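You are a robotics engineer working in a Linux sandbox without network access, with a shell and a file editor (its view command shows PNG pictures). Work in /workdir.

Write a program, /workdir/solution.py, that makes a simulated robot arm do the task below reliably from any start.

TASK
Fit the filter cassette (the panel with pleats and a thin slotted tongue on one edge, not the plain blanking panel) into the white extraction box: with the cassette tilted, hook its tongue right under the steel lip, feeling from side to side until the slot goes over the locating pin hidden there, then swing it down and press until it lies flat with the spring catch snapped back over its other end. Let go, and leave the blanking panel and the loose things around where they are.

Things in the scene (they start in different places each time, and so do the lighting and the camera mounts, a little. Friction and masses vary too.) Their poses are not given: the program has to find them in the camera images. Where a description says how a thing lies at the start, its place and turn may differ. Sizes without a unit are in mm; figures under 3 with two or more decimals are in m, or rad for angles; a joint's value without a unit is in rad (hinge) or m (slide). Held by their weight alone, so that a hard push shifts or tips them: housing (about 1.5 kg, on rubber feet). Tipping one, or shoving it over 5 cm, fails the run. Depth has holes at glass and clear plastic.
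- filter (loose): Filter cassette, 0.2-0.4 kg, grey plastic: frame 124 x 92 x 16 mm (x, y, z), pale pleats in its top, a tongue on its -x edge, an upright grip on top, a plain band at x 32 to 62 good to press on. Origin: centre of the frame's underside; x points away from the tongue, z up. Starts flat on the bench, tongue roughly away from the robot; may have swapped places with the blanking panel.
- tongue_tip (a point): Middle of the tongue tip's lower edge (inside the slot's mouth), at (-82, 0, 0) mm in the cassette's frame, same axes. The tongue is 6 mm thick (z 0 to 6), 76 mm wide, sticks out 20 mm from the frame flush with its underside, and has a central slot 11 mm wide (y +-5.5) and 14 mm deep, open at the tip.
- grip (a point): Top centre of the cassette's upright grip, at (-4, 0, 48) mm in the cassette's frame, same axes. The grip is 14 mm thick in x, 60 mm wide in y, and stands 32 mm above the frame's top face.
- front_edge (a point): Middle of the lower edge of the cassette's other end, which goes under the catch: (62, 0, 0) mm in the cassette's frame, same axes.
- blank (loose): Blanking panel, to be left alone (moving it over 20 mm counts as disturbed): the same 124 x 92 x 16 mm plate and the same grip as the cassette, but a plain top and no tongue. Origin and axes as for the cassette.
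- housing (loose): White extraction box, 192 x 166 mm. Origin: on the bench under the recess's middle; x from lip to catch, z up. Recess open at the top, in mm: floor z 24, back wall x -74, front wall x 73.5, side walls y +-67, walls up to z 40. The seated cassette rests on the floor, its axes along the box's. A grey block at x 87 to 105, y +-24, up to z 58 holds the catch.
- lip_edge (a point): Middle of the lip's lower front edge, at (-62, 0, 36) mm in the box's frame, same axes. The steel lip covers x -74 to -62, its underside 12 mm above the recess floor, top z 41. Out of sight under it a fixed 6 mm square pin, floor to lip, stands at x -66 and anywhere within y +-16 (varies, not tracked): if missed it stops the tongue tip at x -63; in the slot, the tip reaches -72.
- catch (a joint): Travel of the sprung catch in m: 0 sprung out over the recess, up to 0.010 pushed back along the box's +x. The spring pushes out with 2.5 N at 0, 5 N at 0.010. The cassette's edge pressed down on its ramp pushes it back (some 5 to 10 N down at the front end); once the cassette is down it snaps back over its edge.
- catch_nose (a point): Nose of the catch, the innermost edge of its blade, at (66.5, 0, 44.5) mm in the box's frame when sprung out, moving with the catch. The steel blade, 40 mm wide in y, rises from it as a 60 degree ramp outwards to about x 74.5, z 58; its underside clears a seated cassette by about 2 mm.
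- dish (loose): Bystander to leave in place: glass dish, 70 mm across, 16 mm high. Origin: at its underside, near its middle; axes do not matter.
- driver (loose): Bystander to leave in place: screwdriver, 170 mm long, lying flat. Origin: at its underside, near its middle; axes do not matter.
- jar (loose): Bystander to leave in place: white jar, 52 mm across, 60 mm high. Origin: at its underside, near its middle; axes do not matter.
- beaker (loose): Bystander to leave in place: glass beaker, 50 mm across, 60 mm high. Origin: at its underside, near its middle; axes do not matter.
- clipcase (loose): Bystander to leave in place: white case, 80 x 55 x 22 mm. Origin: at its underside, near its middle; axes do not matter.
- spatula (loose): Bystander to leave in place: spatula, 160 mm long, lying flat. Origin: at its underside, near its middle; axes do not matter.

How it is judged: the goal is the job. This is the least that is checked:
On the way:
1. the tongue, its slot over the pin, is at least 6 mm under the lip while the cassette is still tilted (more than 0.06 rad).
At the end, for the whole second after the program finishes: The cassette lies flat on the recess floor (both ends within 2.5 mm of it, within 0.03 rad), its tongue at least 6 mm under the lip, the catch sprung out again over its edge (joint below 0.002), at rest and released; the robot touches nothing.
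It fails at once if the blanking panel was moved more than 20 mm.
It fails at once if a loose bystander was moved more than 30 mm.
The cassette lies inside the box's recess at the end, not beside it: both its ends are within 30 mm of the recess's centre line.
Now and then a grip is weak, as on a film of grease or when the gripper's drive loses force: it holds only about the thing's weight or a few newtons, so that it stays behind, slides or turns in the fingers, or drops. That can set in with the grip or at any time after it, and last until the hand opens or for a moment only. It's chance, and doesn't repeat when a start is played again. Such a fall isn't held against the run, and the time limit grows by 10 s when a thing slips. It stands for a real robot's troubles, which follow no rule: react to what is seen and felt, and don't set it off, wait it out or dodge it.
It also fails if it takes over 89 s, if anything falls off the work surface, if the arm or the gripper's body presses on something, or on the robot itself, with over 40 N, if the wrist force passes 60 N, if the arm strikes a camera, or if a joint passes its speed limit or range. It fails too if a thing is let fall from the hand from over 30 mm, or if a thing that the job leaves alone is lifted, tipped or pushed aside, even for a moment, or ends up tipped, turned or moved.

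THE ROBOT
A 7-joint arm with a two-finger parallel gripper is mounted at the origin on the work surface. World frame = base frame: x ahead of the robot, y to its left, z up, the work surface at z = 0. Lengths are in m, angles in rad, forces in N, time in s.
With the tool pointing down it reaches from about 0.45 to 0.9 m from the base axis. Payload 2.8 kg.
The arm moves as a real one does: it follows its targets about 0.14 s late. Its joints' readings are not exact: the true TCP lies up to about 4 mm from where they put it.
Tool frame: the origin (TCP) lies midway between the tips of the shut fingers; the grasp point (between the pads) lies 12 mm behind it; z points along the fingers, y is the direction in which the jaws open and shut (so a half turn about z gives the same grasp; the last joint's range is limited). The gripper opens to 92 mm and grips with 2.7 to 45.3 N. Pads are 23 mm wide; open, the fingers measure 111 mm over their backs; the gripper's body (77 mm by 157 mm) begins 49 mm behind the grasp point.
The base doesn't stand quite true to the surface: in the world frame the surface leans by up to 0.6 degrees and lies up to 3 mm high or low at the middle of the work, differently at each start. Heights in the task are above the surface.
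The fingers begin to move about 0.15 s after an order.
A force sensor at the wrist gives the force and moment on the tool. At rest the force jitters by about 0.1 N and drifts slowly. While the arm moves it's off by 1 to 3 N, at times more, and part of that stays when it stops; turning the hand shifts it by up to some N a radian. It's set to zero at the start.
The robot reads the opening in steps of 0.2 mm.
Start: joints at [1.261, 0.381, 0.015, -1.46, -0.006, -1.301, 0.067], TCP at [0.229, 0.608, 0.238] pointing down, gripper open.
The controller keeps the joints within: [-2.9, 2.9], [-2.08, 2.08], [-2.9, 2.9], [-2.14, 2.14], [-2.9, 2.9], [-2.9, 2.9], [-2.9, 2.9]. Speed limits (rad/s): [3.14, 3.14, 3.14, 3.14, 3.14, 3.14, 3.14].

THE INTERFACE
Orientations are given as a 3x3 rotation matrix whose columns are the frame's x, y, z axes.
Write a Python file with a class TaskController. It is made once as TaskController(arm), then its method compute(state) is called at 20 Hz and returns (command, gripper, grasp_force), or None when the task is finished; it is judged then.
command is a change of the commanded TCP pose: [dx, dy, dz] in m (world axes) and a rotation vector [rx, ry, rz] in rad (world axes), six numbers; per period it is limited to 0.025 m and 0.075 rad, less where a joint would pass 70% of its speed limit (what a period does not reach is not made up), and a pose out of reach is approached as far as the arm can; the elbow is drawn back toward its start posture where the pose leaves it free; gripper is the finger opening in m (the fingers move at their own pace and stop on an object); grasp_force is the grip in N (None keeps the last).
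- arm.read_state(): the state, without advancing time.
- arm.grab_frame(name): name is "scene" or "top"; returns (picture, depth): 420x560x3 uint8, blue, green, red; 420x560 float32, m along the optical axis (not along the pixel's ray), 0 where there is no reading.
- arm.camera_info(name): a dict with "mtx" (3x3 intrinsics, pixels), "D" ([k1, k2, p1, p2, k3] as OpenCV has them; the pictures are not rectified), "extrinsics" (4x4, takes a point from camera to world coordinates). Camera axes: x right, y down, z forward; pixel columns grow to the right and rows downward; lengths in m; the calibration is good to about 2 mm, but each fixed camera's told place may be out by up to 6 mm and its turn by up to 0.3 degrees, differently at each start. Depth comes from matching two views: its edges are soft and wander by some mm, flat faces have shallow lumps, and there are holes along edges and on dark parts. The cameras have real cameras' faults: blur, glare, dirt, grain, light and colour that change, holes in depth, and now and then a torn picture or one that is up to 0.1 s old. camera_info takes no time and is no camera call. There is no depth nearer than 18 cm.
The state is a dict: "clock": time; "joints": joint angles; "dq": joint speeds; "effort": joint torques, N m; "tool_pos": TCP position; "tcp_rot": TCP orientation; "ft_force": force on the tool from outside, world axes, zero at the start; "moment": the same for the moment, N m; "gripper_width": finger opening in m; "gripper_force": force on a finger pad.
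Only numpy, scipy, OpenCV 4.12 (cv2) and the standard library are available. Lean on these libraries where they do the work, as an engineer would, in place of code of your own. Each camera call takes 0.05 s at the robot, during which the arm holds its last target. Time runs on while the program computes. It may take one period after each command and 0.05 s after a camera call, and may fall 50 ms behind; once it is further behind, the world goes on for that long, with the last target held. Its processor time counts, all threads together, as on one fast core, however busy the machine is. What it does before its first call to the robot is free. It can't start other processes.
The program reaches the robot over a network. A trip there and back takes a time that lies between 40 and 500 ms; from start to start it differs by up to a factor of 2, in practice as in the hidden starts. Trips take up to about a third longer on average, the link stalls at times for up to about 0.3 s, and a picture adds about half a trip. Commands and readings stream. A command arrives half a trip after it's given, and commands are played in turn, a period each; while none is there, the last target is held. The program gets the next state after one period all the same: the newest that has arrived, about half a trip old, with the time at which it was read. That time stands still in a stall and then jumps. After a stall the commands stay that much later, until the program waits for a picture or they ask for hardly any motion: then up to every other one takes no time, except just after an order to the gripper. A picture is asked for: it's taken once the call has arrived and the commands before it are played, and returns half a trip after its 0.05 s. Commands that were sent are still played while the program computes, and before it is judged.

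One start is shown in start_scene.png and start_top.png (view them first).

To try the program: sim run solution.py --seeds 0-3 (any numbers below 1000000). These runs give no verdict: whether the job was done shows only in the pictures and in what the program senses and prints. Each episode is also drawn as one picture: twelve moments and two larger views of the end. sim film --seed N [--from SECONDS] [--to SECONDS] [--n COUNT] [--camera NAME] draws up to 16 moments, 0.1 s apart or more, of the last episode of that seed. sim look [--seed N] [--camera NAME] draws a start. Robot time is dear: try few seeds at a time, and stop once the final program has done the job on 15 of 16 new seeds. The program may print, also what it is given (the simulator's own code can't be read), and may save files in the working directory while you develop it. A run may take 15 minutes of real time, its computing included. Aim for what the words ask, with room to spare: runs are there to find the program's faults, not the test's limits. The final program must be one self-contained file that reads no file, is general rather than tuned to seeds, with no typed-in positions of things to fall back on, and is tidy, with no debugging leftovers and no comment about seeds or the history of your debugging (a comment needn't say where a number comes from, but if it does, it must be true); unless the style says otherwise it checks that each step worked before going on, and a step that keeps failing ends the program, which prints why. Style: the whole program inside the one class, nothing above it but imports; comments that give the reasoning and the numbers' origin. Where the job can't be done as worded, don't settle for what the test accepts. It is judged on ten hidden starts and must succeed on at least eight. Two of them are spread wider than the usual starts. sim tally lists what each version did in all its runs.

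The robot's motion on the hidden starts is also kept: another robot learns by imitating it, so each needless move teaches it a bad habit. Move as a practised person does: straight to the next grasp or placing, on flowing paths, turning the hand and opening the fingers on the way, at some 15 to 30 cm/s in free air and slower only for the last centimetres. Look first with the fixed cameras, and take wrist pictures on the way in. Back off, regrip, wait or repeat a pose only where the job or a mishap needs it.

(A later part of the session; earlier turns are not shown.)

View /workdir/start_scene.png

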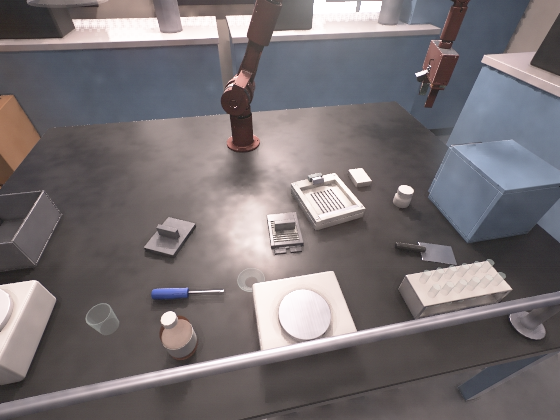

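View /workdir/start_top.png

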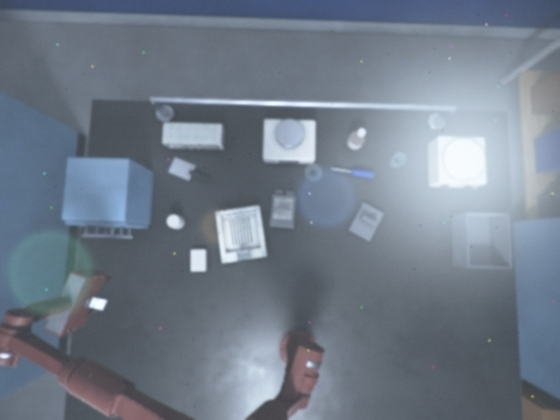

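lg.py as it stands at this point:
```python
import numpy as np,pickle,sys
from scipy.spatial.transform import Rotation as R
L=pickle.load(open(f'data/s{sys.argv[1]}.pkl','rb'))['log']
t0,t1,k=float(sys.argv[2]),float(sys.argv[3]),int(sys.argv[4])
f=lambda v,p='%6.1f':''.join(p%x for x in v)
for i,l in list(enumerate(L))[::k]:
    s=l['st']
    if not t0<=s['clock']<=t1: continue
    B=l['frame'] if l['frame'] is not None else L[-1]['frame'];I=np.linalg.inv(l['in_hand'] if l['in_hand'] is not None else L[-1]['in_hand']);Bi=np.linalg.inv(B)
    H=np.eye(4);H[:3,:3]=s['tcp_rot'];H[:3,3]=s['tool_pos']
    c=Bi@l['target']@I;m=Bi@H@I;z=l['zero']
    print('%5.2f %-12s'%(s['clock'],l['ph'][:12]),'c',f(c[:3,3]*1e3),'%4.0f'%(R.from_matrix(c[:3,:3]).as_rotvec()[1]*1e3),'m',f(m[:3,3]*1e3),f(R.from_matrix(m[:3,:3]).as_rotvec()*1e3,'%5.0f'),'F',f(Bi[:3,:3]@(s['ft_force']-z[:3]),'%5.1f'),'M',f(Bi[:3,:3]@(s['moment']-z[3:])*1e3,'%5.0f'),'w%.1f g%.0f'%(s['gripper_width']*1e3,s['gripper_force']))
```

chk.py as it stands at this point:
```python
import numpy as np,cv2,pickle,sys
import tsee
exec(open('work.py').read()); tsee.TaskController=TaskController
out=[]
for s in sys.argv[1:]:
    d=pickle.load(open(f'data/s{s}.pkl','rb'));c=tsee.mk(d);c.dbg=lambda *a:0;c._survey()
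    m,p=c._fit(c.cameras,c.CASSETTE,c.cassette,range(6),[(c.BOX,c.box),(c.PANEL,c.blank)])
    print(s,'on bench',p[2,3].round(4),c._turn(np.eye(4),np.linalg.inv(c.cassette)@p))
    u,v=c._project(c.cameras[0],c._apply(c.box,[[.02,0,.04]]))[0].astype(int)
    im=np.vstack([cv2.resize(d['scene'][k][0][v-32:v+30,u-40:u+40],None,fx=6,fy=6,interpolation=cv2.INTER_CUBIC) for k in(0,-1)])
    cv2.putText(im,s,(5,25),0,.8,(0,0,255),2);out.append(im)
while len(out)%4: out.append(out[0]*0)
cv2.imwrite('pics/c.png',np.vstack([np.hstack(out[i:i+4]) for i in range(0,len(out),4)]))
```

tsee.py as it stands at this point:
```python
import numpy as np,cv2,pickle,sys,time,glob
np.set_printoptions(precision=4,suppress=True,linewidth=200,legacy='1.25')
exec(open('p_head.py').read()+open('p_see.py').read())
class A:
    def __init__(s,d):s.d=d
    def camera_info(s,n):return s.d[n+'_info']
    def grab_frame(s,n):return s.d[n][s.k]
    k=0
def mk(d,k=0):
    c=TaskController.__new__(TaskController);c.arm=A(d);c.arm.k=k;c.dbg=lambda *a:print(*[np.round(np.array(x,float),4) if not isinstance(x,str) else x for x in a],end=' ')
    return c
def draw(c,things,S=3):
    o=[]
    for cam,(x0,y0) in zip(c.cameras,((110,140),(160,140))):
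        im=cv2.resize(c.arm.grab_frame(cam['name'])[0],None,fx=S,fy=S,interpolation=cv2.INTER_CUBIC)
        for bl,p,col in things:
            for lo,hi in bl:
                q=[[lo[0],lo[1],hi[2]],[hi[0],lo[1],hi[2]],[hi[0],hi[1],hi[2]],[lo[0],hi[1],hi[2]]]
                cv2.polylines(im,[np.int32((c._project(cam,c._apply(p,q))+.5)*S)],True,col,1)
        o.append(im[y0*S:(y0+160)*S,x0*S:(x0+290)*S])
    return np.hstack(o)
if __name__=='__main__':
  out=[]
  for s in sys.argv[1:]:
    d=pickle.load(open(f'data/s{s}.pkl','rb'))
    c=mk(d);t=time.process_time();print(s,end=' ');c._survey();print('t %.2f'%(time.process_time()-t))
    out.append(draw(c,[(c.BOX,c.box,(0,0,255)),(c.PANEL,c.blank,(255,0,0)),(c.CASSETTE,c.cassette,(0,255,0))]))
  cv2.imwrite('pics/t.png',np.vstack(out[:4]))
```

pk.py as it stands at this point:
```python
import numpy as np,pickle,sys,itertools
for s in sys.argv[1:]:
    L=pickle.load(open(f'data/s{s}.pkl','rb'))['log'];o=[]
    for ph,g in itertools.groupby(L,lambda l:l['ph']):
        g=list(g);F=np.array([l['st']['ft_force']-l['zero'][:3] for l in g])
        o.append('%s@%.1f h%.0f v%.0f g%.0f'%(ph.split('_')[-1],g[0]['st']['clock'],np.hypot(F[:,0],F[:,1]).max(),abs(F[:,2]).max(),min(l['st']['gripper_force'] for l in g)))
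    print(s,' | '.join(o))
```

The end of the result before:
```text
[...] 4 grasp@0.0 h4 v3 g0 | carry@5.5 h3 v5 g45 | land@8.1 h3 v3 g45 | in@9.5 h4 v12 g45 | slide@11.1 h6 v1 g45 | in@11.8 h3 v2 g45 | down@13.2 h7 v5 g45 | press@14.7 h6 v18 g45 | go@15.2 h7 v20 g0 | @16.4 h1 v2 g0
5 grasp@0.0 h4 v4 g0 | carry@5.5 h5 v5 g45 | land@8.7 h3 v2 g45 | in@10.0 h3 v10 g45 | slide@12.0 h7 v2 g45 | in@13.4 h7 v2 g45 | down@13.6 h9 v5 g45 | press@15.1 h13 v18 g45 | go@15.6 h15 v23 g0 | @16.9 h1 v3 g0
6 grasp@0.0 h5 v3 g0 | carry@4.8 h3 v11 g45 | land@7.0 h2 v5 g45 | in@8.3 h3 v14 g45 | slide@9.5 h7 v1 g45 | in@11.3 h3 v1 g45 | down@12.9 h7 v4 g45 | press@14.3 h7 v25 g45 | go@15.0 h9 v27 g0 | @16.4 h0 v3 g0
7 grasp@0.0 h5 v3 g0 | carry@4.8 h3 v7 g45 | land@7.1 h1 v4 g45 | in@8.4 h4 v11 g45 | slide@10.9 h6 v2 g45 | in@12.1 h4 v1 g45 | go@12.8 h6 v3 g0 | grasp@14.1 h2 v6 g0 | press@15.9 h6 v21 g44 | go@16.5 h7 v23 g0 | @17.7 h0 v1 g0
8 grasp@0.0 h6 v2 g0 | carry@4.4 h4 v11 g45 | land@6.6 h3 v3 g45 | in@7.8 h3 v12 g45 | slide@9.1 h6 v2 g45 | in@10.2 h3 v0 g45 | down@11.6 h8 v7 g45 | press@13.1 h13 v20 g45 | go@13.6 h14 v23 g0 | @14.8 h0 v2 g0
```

```bash
cd /workdir; python3 lg.py 7 10.2 13.6 2|cut -c1-140; echo; python3 lg.py 6 8.2 15 2|cut -c1-140; python3 chk.py 4 5 6 7 8 3; python3 tsee.py 5 6 8 4
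```

View /workdir/pics/t.png

```text
10.24 _hook_push_i c  -70.8   0.3  26.0 -300 m  -67.8   0.5  28.7    -3 -297    1 F   0.1 -0.2 -0.2 M     5   -3    2 w13.8 g45
10.35 _hook_push_i c  -72.0   0.3  25.9 -300 m  -69.1   0.5  28.6    -3 -297    1 F   0.4 -0.1 -0.5 M     2   15    1 w13.8 g45
10.45 _hook_push_i c  -73.2   0.2  25.8 -300 m  -70.3   0.5  28.4    -3 -297    1 F  -0.2  0.1  0.1 M    -7    0    7 w13.8 g45
10.55 _hook_push_i c  -74.4   0.2  25.7 -300 m  -71.5   0.5  28.3    -3 -297    1 F   0.2  0.3  0.7 M    -4   -3    8 w13.8 g45
10.64 _hook_push_i c  -73.5   0.2  25.7 -300 m  -71.9   0.8  28.1    -2 -298   -3 F   1.6 -0.1  0.8 M   -15 -294  -15 w13.8 g45
10.74 _hook_push_i c  -73.5   0.2  25.7 -300 m  -72.0   0.8  27.7    -2 -301   -2 F   2.5 -0.2  0.4 M   -25 -484  -42 w13.8 g45
10.85 _hook_push_i c  -73.5   0.1  25.7 -300 m  -72.1   0.8  27.7    -1 -304   -1 F   4.1 -0.6  1.1 M   -50 -849  -92 w13.8 g45
10.94 _hook_slide  c  -73.3   1.1  25.7 -300 m  -72.1   0.8  27.5    -1 -304   -0 F   4.4  0.1  0.7 M    15 -970  -89 w13.8 g45
11.04 _hook_slide  c  -73.0   2.1  25.7 -300 m  -72.2   0.8  27.4    -1 -303   -0 F   5.9 -0.2  1.2 M    24-1263  -86 w13.8 g45
11.15 _hook_slide  c  -72.7   3.1  25.8 -300 m  -72.5   0.8  27.4    -1 -303    0 F   5.5 -0.3  0.4 M   -22-1156  -82 w13.8 g45
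11.23 _hook_slide  c  -72.5   4.1  25.8 -300 m  -73.0   0.8  27.5    -2 -302    1 F   5.3 -0.5  0.6 M  -112-1121  -96 w13.8 g45
11.35 _hook_slide  c  -72.3   5.1  25.8 -300 m  -73.0   1.1  27.2    -2 -301    2 F   4.8 -0.8  0.7 M  -171-1023  -81 w13.8 g45
11.37 _hook_slide  c  -72.0   6.1  25.8 -300 m  -73.0   1.2  27.1    -2 -301    2 F   4.8 -1.1  0.2 M  -162-1020  -85 w13.8 g45
11.37 _hook_slide  c  -72.0   6.1  25.8 -300 m  -73.0   1.2  27.1    -2 -301    2 F   4.8 -1.1  0.2 M  -162-1020  -85 w13.8 g45
11.65 _hook_slide  c  -72.0   6.6  25.8 -300 m  -73.0   2.9  27.4    -5 -298    6 F   4.0 -2.3 -1.2 M  -521 -927  -92 w13.8 g45
11.74 _hook_slide  c  -72.0   7.6  25.7 -300 m  -73.0   3.0  27.7    -5 -298    6 F   4.2 -2.5 -1.3 M  -650 -924  -83 w13.8 g45
11.84 _hook_slide  c  -72.0   8.6  25.6 -300 m  -73.5   3.6  28.1    -5 -296    5 F   3.7 -2.7 -1.4 M  -639 -840  -75 w13.8 g45
11.93 _hook_slide  c  -72.0   9.6  25.5 -300 m  -74.5   4.5  28.1    -6 -293    3 F   3.1 -2.6 -1.0 M  -578 -809  -76 w13.8 g45
12.04 _hook_slide  c  -72.0  10.6  25.4 -300 m  -75.1   5.4  28.4    -7 -291    2 F   2.3 -3.9 -1.4 M  -773 -538  -35 w13.8 g45
12.15 _hook_push_i c  -73.2   4.9  25.3 -300 m  -75.2   6.5  28.7    -6 -291    2 F   1.4 -4.1 -1.0 M  -871 -316  -25 w13.8 g45
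12.24 _hook_push_i c  -74.4   4.0  25.1 -300 m  -75.2   7.8  28.7    -6 -291    2 F   0.5 -4.5 -0.4 M  -887 -158  -10 w13.8 g45
12.34 _hook_push_i c  -75.6   3.1  25.0 -300 m  -75.0   9.1  28.7    -5 -292    2 F   0.3 -4.3 -0.1 M  -945  -46    7 w13.8 g45
12.45 _hook_push_i c  -76.8   2.3  24.9 -300 m  -74.9   9.5  28.8    -4 -293   -0 F   0.1 -3.6 -0.2 M  -849   48   46 w13.8 g45
12.55 _hook_push_i c  -78.0   1.7  24.8 -300 m  -75.2   9.3  28.6    -2 -295   -4 F   1.2 -2.4  0.2 M  -546 -227    1 w13.8 g45
12.65 _hook_push_i c  -76.9   1.4  24.8 -300 m  -75.5   9.1  27.9    -0 -298   -8 F   2.4 -1.3  0.4 M  -153 -489  -54 w13.8 g45
12.74 _hook_push_i c  -76.9   1.4  24.8 -300 m  -75.6   8.8  27.2     2 -301  -10 F   1.8  0.3  0.2 M    65 -461  -65 w13.8 g45
12.85 _let_go      c  -76.8   2.1  25.0 -300 m  -75.8   7.2  26.5     3 -304   -8 F   5.1  0.6  0.7 M   201-1016 -163 w13.8 g45
12.95 _let_go      c  -75.9   6.6  26.3 -304 m  -75.7   5.8  26.4     3 -304   -6 F   5.2  1.0  1.8 M   219-1040 -167 w13.8 g45
13.03 _let_go      c  -75.8   7.2  26.5 -304 m  -75.7   5.2  26.5     2 -303   -5 F   4.9  1.1  1.3 M   198-1039 -157 w13.8 g45
13.14 _let_go      c  -75.8   7.2  26.5 -304 m  -76.9   4.3  26.7     0 -300   -2 F   3.0  0.2  1.9 M    -9 -442   -6 w16.8 g1
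13.25 _let_go      c  -76.5   7.2  29.1 -304 m  -79.1   3.8  27.9    -3 -295    1 F  -0.2 -0.3  2.6 M     3 -152   -3 w39.5 g0
13.34 _let_go      c  -78.3   7.2  36.9 -304 m  -79.0   4.9  28.7    -2 -296   -1 F  -0.5  0.8  2.5 M    -7 -159   -5 w48.5 g0
13.45 _let_go      c  -79.9   7.1  50.2 -304 m  -78.5   5.8  29.6    -1 -297   -3 F  -0.6  0.1  2.5 M   -18 -143   -7 w49.8 g0
13.55 _let_go      c  -82.7   7.0  70.9 -251 m  -77.9   6.9  32.9     0 -300   -5 F   0.2  0.9  1.4 M    -5 -149  -12 w50.0 g0

 8.24 _land        c  -48.0  -0.0  20.0 -300 m  -51.5   1.5  26.0     3 -296   -2 F  -0.6 -0.4 -2.5 M    42  365    4 w13.8 g45
 8.34 _hook_push_i c  -49.2   0.2  26.5 -300 m  -51.8   1.2  25.6     2 -296   -2 F   1.2  0.4  5.4 M   195 -179  -12 w13.8 g45
 8.44 _hook_push_i c  -50.4   0.4  27.0 -300 m  -52.1   1.0  25.3     2 -295   -2 F   1.5  0.1  9.2 M   218 -194  -34 w13.8 g45
 8.53 _hook_push_i c  -51.6   0.6  27.5 -300 m  -52.0   1.0  25.1     3 -296   -1 F   1.7 -0.1 12.3 M   167 -162  -57 w13.8 g45
 8.65 _hook_push_i c  -52.8   0.7  28.2 -300 m  -51.9   0.9  24.8     3 -297   -1 F   1.7 -0.2 13.6 M   170 -216  -29 w13.8 g45
 8.74 _hook_push_i c  -54.0   0.8  28.8 -300 m  -52.0   0.9  25.2     2 -296   -1 F   2.0 -0.7  9.6 M    45 -252  -12 w13.8 g45
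 8.84 _hook_push_i c  -55.2   0.8  29.1 -300 m  -52.2   1.0  25.4     2 -298    3 F   1.0 -1.0  6.3 M   -82 -137  -19 w13.8 g45
 8.95 _hook_push_i c  -56.4   0.7  29.3 -300 m  -53.2   2.4  25.8     4 -298    1 F   0.8 -0.6  1.5 M   -45  -10   11 w13.8 g45
 9.04 _hook_push_i c  -57.6   0.7  29.4 -300 m  -54.2   3.6  26.3     5 -299   -1 F  -0.2  0.2 -0.1 M    10  -14   -2 w13.8 g45
 9.14 _hook_push_i c  -58.8   0.7  29.3 -300 m  -56.0   3.5  27.6     4 -298   -2 F   0.2 -0.4 -0.0 M     1  -12    7 w13.8 g45
 9.23 _hook_push_i c  -60.0   0.7  29.2 -300 m  -57.6   3.0  28.8     3 -297   -2 F  -0.2  0.8 -0.4 M     5    4   -7 w13.8 g45
 9.34 _hook_push_i c  -59.5   0.7  29.0 -300 m  -58.0   3.0  29.4     4 -298   -6 F   1.5  0.2 -0.7 M    39 -409   -8 w13.8 g45
 9.43 _hook_push_i c  -59.5   0.7  28.8 -300 m  -58.1   3.0  29.4     5 -301   -4 F   2.3  0.0 -0.7 M    13 -553  -30 w13.8 g45
 9.54 _hook_slide  c  -59.4   1.2  28.6 -300 m  -58.3   3.0  29.3     6 -304   -3 F   4.9  0.5  0.7 M   101-1026  -58 w13.8 g45
 9.65 _hook_slide  c  -59.1   2.2  28.5 -300 m  -58.5   2.7  28.9     6 -305   -3 F   6.3  0.3  0.9 M   122-1376  -74 w13.8 g45
 9.74 _hook_slide  c  -58.7   3.2  28.4 -300 m  -58.5   2.6  28.7     6 -305   -2 F   6.6  0.7  1.2 M   148-1392  -94 w13.8 g45
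 9.81 _hook_slide  c  -58.4   4.2  28.3 -300 m  -58.5   2.6  28.6     6 -305   -2 F   6.5  0.6  1.2 M   142-1410  -84 w13.8 g45
 9.94 _hook_slide  c  -58.0   5.2  28.2 -300 m  -58.9   2.6  28.6     6 -305   -2 F   5.8 -0.1  0.4 M     3-1229  -67 w13.8 g45
10.05 _hook_slide  c  -57.7   6.2  28.1 -300 m  -59.2   2.5  28.6     6 -305   -1 F   6.1 -0.2  1.0 M    -8-1283  -76 w13.8 g45
10.14 _hook_slide  c  -57.4   7.2  28.0 -300 m  -59.6   2.6  28.5     5 -304   -1 F   5.5 -0.6  1.4 M   -67-1229  -57 w13.8 g45
10.24 _hook_slide  c  -57.1   8.2  28.0 -300 m  -59.7   3.1  27.9     5 -304    0 F   5.2 -0.7  0.9 M  -181-1085  -43 w13.8 g45
10.35 _hook_slide  c  -56.9   9.2  27.9 -300 m  -59.6   3.8  27.6     4 -303    5 F   5.0 -1.2 -0.3 M  -190 -997  -42 w13.8 g45
10.43 _hook_slide  c  -56.7  10.2  27.9 -300 m  -59.6   4.8  27.5     4 -302    4 F   5.1 -1.0 -0.6 M  -219-1043  -21 w13.8 g45
10.48 _hook_slide  c  -56.5  11.2  27.8 -300 m  -59.7   5.7  27.5     4 -301    3 F   5.1 -1.7 -0.4 M  -201-1032  -21 w13.8 g45
10.63 _hook_slide  c  -56.4  11.7  27.7 -300 m  -59.7   8.1  27.8     4 -300    1 F   4.8 -0.6 -0.4 M  -215-1057  -16 w13.8 g45
10.74 _hook_slide  c  -56.2  12.7  27.6 -300 m  -59.7   9.5  27.9     3 -299    0 F   5.0 -0.9 -0.7 M  -213-1069  -10 w13.8 g45
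10.85 _hook_slide  c  -56.0  13.7  27.5 -300 m  -59.7  10.7  28.0     3 -298   -0 F   4.6 -0.9 -0.2 M  -206-1037   -1 w13.8 g45
10.94 _hook_slide  c  -55.8  14.7  27.4 -300 m  -59.8  11.8  28.1     3 -297   -1 F   5.1 -0.8 -0.0 M  -200-1021    6 w13.8 g45
11.03 _hook_slide  c  -55.6  15.7  27.3 -300 m  -59.9  12.6  28.2     3 -297   -1 F   5.2 -1.0  0.1 M  -194-1003    6 w13.8 g45
11.14 _hook_slide  c  -55.4  16.7  27.2 -300 m  -60.0  13.7  28.2     3 -296   -2 F   3.8 -0.9 -0.1 M  -171 -942    8 w13.8 g45
11.25 _hook_slide  c  -55.4  17.7  27.1 -300 m  -60.4  15.0  28.3     3 -295   -2 F   3.7 -0.3 -0.2 M   -55 -422   -9 w13.8 g45
11.34 _hook_push_i c  -56.6  15.5  27.0 -300 m  -64.9  17.1  28.8     2 -285   -2 F   0.0  0.5 -0.2 M   113  -16   68 w13.8 g45
11.43 _hook_push_i c  -57.8  15.5  26.8 -300 m  -64.5  19.0  28.8     2 -287   -8 F  -0.2 -0.0  0.0 M    24   30   37 w13.8 g45
11.54 _hook_push_i c  -59.0  15.5  26.7 -300 m  -61.7  18.4  28.3    -0 -292   -6 F   0.5 -1.4  0.4 M  -141 -108  -39 w13.8 g45
11.64 _hook_push_i c  -60.2  15.5  26.6 -300 m  -60.0  18.4  28.0     2 -294   -6 F  -0.1  0.6 -0.2 M    64   -3   27 w13.8 g45
11.74 _hook_push_i c  -61.4  15.5  26.5 -300 m  -59.2  17.7  27.9     2 -295   -4 F  -0.2  0.1 -0.3 M    27   -2   13 w13.8 g45
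11.84 _hook_push_i c  -62.6  15.5  26.5 -300 m  -59.3  17.3  28.0     2 -296   -3 F  -0.6  0.1 -0.1 M    -3  -18   14 w13.8 g45
11.94 _hook_push_i c  -63.8  15.5  26.4 -300 m  -60.9  17.0  27.9     2 -296   -2 F   0.1  0.6 -0.0 M    -5    1    5 w13.8 g45
12.05 _hook_push_i c  -65.0  15.5  26.3 -300 m  -62.6  16.9  27.6     2 -296   -2 F   0.3  0.1 -0.2 M     0    9  -13 w13.8 g45
12.12 _hook_push_i c  -66.2  15.5  26.3 -300 m  -63.7  16.9  27.4     2 -296   -2 F   0.0  0.1  0.0 M    -6  -19    6 w13.8 g45
12.22 _hook_push_i c  -67.4  15.5  26.2 -300 m  -65.0  17.0  27.1     2 -296   -2 F   0.2 -0.1 -0.2 M    13  -20   -7 w13.8 g45
12.22 _hook_push_i c  -68.0  15.5  26.2 -300 m  -65.0  17.0  27.1     2 -296   -2 F   0.2 -0.1 -0.2 M    13  -20   -7 w13.8 g45
12.44 _hook_push_i c  -69.2  15.5  26.2 -300 m  -67.8  17.0  26.8     3 -296   -2 F  -0.2  0.1  0.1 M     6   -4   -5 w13.8 g45
12.54 _hook_push_i c  -70.4  15.5  26.2 -300 m  -69.0  17.0  26.7     3 -296   -2 F   0.0  0.1  0.1 M     2    2   -3 w13.8 g45
12.64 _hook_push_i c  -71.1  15.5  26.2 -300 m  -70.0  17.0  26.7     3 -297   -2 F   0.7  0.3  0.2 M    -4 -193  -17 w13.8 g45
12.74 _hook_push_i c  -71.1  15.5  26.2 -300 m  -70.0  17.0  26.4     3 -299   -2 F   2.2  0.2  0.1 M    17 -406  -36 w13.8 g45
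12.84 _hook_push_i c  -71.1  15.5  26.3 -300 m  -70.0  17.0  26.3     4 -301   -1 F   3.1 -0.2 -0.1 M   -70 -566  -54 w13.8 g45
12.94 _swing_down  c  -71.0  15.4  26.3 -296 m  -70.2  17.1  26.3     5 -303   -1 F   4.2 -0.6  0.6 M  -116 -935 -123 w13.8 g45
13.05 _swing_down  c  -70.7  15.3  26.3 -286 m  -70.3  17.1  26.0     5 -304   -1 F   6.3 -0.2  1.6 M    18-1365 -137 w13.8 g45
13.14 _swing_down  c  -70.2  15.3  26.3 -269 m  -70.3  17.0  26.0     6 -305   -1 F   6.7 -0.2  1.8 M    31-1413 -146 w13.8 g45
13.24 _swing_down  c  -69.8  15.3  26.2 -246 m  -70.3  17.0  26.0     6 -305   -1 F   6.8  0.1  1.7 M    64-1436 -129 w13.8 g45
13.34 _swing_down  c  -69.5  15.5  26.1 -218 m  -71.7  16.7  25.9     6 -300   -1 F   5.5  0.7  1.5 M    82-1293  -92 w13.8 g45
13.44 _swing_down  c  -69.4  15.6  26.0 -187 m  -72.8  16.4  25.8     6 -288   -1 F   5.5  1.2  2.3 M   244-1058  -51 w13.8 g45
13.54 _swing_down  c  -69.5  15.8  25.7 -154 m  -72.9  16.4  25.8     6 -270   -1 F   5.0  0.6  2.2 M   250-1000  -45 w13.8 g45
13.62 _swing_down  c  -69.5  15.8  25.4 -121 m  -73.0  16.4  25.8     5 -250   -1 F   4.6  0.2  1.8 M   206-1004  -56 w13.8 g45
13.73 _swing_down  c  -69.6  15.8  25.1  -89 m  -73.1  16.4  25.8     4 -219   -1 F   2.9  0.1  0.6 M    34 -804  -28 w13.8 g45
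13.84 _swing_down  c  -69.6  15.9  24.8  -60 m  -73.2  16.4  25.8     3 -185   -1 F   2.3  0.4  1.5 M     3 -745  -45 w13.8 g45
13.95 _swing_down  c  -69.7  15.9  24.4  -34 m  -73.6  16.5  26.2     3 -150   -2 F   2.0  0.1  1.7 M   -23 -986  -56 w13.8 g45
14.04 _swing_down  c  -69.6  15.9  24.1  -14 m  -73.6  16.5  25.8     3 -120   -2 F   2.1  0.5  1.5 M    -4 -763  -83 w13.8 g45
14.14 _swing_down  c  -69.6  15.9  23.9   -0 m  -73.8  16.5  25.7     3  -88   -2 F   2.8  0.0  2.8 M    28 -793  -92 w13.8 g45
14.24 _swing_down  c  -69.6  15.9  23.8    7 m  -73.9  16.5  25.6     2  -58   -3 F   2.3  0.4  3.2 M    52 -815  -98 w13.8 g45
14.32 _press       c  -69.6  15.8  23.1    8 m  -74.0  16.5  25.6     2  -37   -3 F   3.2 -0.5  3.8 M   114 -816 -120 w13.8 g45
14.44 _press       c  -69.6  15.8  21.7    8 m  -74.0  16.5  25.4     2  -12   -2 F   3.1 -0.9  3.8 M   102 -636  -55 w13.8 g45
14.54 _press       c  -69.6  15.8  20.5    8 m  -74.3  16.4  26.0     1    3   -2 F   1.5 -0.1  9.3 M   292-1196  -45 w13.8 g45
14.59 _press       c  -69.6  15.8  19.6    8 m  -74.5  16.4  26.4     1    8   -2 F   1.3  0.2 11.2 M   278-1388   -3 w13.8 g45
14.59 _press       c  -69.6  15.8  19.6    8 m  -74.5  16.4  26.4     1    8   -2 F   1.3  0.2 11.2 M   278-1388   -3 w13.8 g45
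14.85 _press       c  -69.6  16.1  19.8    8 m  -74.7  16.3  26.7    -0   14   -1 F   5.8  3.0 22.7 M   719-2291   11 w13.9 g46
14.94 _press       c  -69.6  16.8  20.2    8 m  -74.8  16.3  26.8    -0   15   -1 F   6.8  3.5 24.9 M   812-2492   14 w13.9 g46
4 on bench -0.0012 [ 0.0016 -0.0031  0.0028]
5 on bench -0.001 [ 0.0088 -0.0009  0.0092]
6 on bench -0.0015 [ 0.0251 -0.0138 -0.001 ]
7 on bench -0.0015 [ 0.0143 -0.0019  0.0084]
8 on bench -0.0002 [ 0.0211 -0.0088 -0.005 ]
3 on bench -0.0005 [-0.0152 -0.0026 -0.0002]
5 box [0.0033 0.003 ] -0.0074 [-0.     -0.0041] panels [0.0031 0.0037] [0.0032 0.0037] [-0.0814  0.5558] t 1.99
6 box [0.004 0.003] 0.0007 [ 0.0058 -0.0007] panels [0.0032 0.0034] [0.003  0.0037] [-0.4713  0.0183] t 2.10
8 box [0.0036 0.0029] -0.003 [0.0043 0.0004] panels [0.0028 0.0031] [0.0028 0.0033] [-0.0359  0.2944] t 1.71
4 box [0.0031 0.0031] -0.0084 [0.0007 0.0027] panels [0.003  0.0039] [0.0029 0.0034] [-0.2777  0.6545] t 1.77
```

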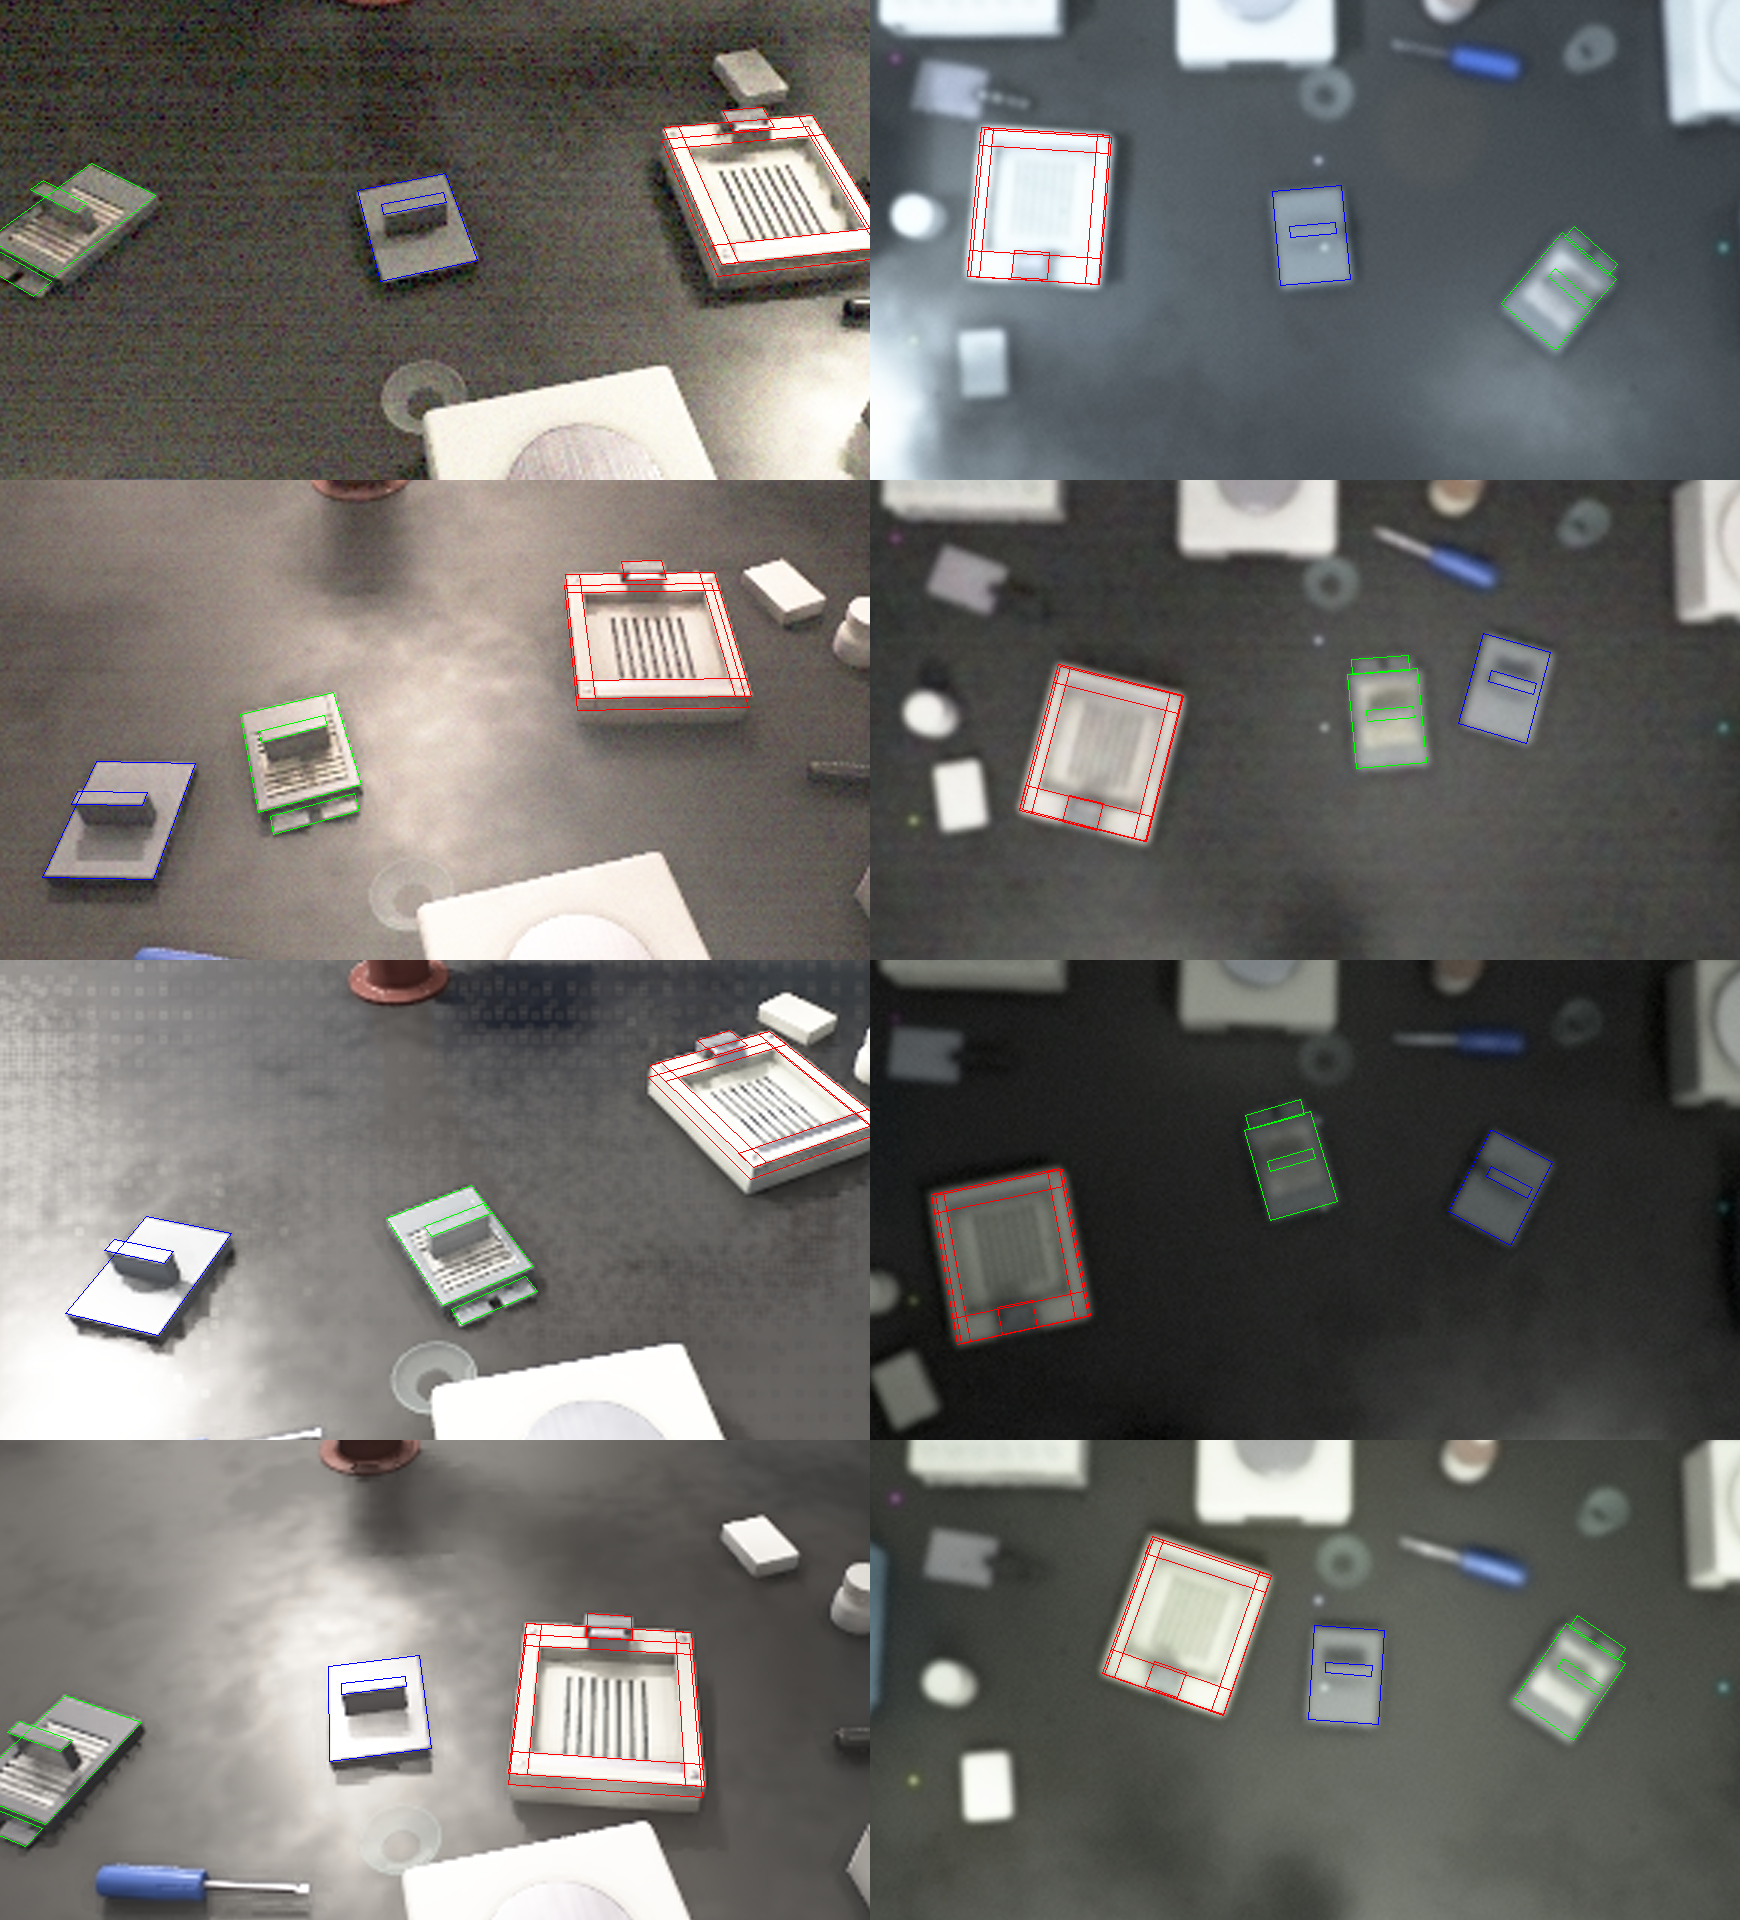

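```bash
cd /workdir; sim tally; cat > idt.py <<'E'
import numpy as np,cv2,pickle,sys
import tsee
exec(open('work.py').read()); tsee.TaskController=TaskController
for s in sys.argv[1:]:
    d=pickle.load(open(f'data/s{s}.pkl','rb'));c=tsee.mk(d);c.dbg=lambda *a:0;c._survey();o=[]
    P=np.vstack([c._cloud(cam)[0] for cam in c.cameras[1:]])
    for p in (c.cassette,c.blank):
        cam=c.cameras[0]
        pl=c._rectify(cam,p,(-.05,-.018),(-.03,.03),.016)
        g=cv2.blur(pl,(1,15))
        st=np.median(abs(np.diff(g,axis=1)))/pl.mean()
        t=c.cameras[1]
        br=c._rectify(t,p,(.012,.026),(-.03,.03),.016).mean()/c._rectify(t,p,(.04,.056),(-.03,.03),.016).mean()
        L=c._apply(np.linalg.inv(p),P);m=abs(L[:,1])<.034
        tg=np.median(L[m&(abs(L[:,0]+.074)<.005),2])-np.median(L[m&(abs(L[:,0]+.095)<.006),2])
        o.append('stripe %.4f bright %.2f tongue %.1f'%(st,br,tg*1e3))
    print(s,' | '.join(o))
E
python3 idt.py 0 1 2 3 4 5 6 7 8
```

```text
version 1, grab.py: 4 runs, on seeds 0-3; peak wrist force 0 N, highest fall 0 mm, largest shift of a thing to be left alone 0 mm
version 2, dev.py: 1 runs, on seeds 0; peak wrist force 8 N, highest fall 0 mm, largest shift of a thing to be left alone 0 mm
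version 3, dev.py: 3 runs, on seeds 1-3; peak wrist force 24 N, highest fall 0 mm, largest shift of a thing to be left alone 0 mm
version 4, dev.py: 6 runs, on seeds 3-8; peak wrist force 25 N, highest fall 3 mm, largest shift of a thing to be left alone 0 mm
The program as it stands hasn't run.
0 stripe 0.0956 bright 1.37 tongue 5.0 | stripe 0.0104 bright 0.95 tongue 0.8
1 stripe 0.1040 bright 1.22 tongue 4.1 | stripe 0.0083 bright 0.93 tongue -0.9
2 stripe 0.0703 bright 1.18 tongue 7.9 | stripe 0.0052 bright 0.95 tongue 1.5
3 stripe 0.0402 bright 0.88 tongue 4.7 | stripe 0.0024 bright 0.93 tongue 0.9
4 stripe 0.0826 bright 1.32 tongue 3.8 | stripe 0.0081 bright 0.95 tongue -0.7
5 stripe 0.0939 bright 1.24 tongue 7.1 | stripe 0.0089 bright 0.96 tongue 3.2
6 stripe 0.0791 bright 1.15 tongue 7.7 | stripe 0.0130 bright 0.95 tongue 1.5
7 stripe 0.0472 bright 1.09 tongue 7.8 | stripe 0.0029 bright 0.73 tongue 0.5
8 stripe 0.0907 bright 1.17 tongue 3.8 | stripe 0.0009 bright 0.97 tongue 1.2
```

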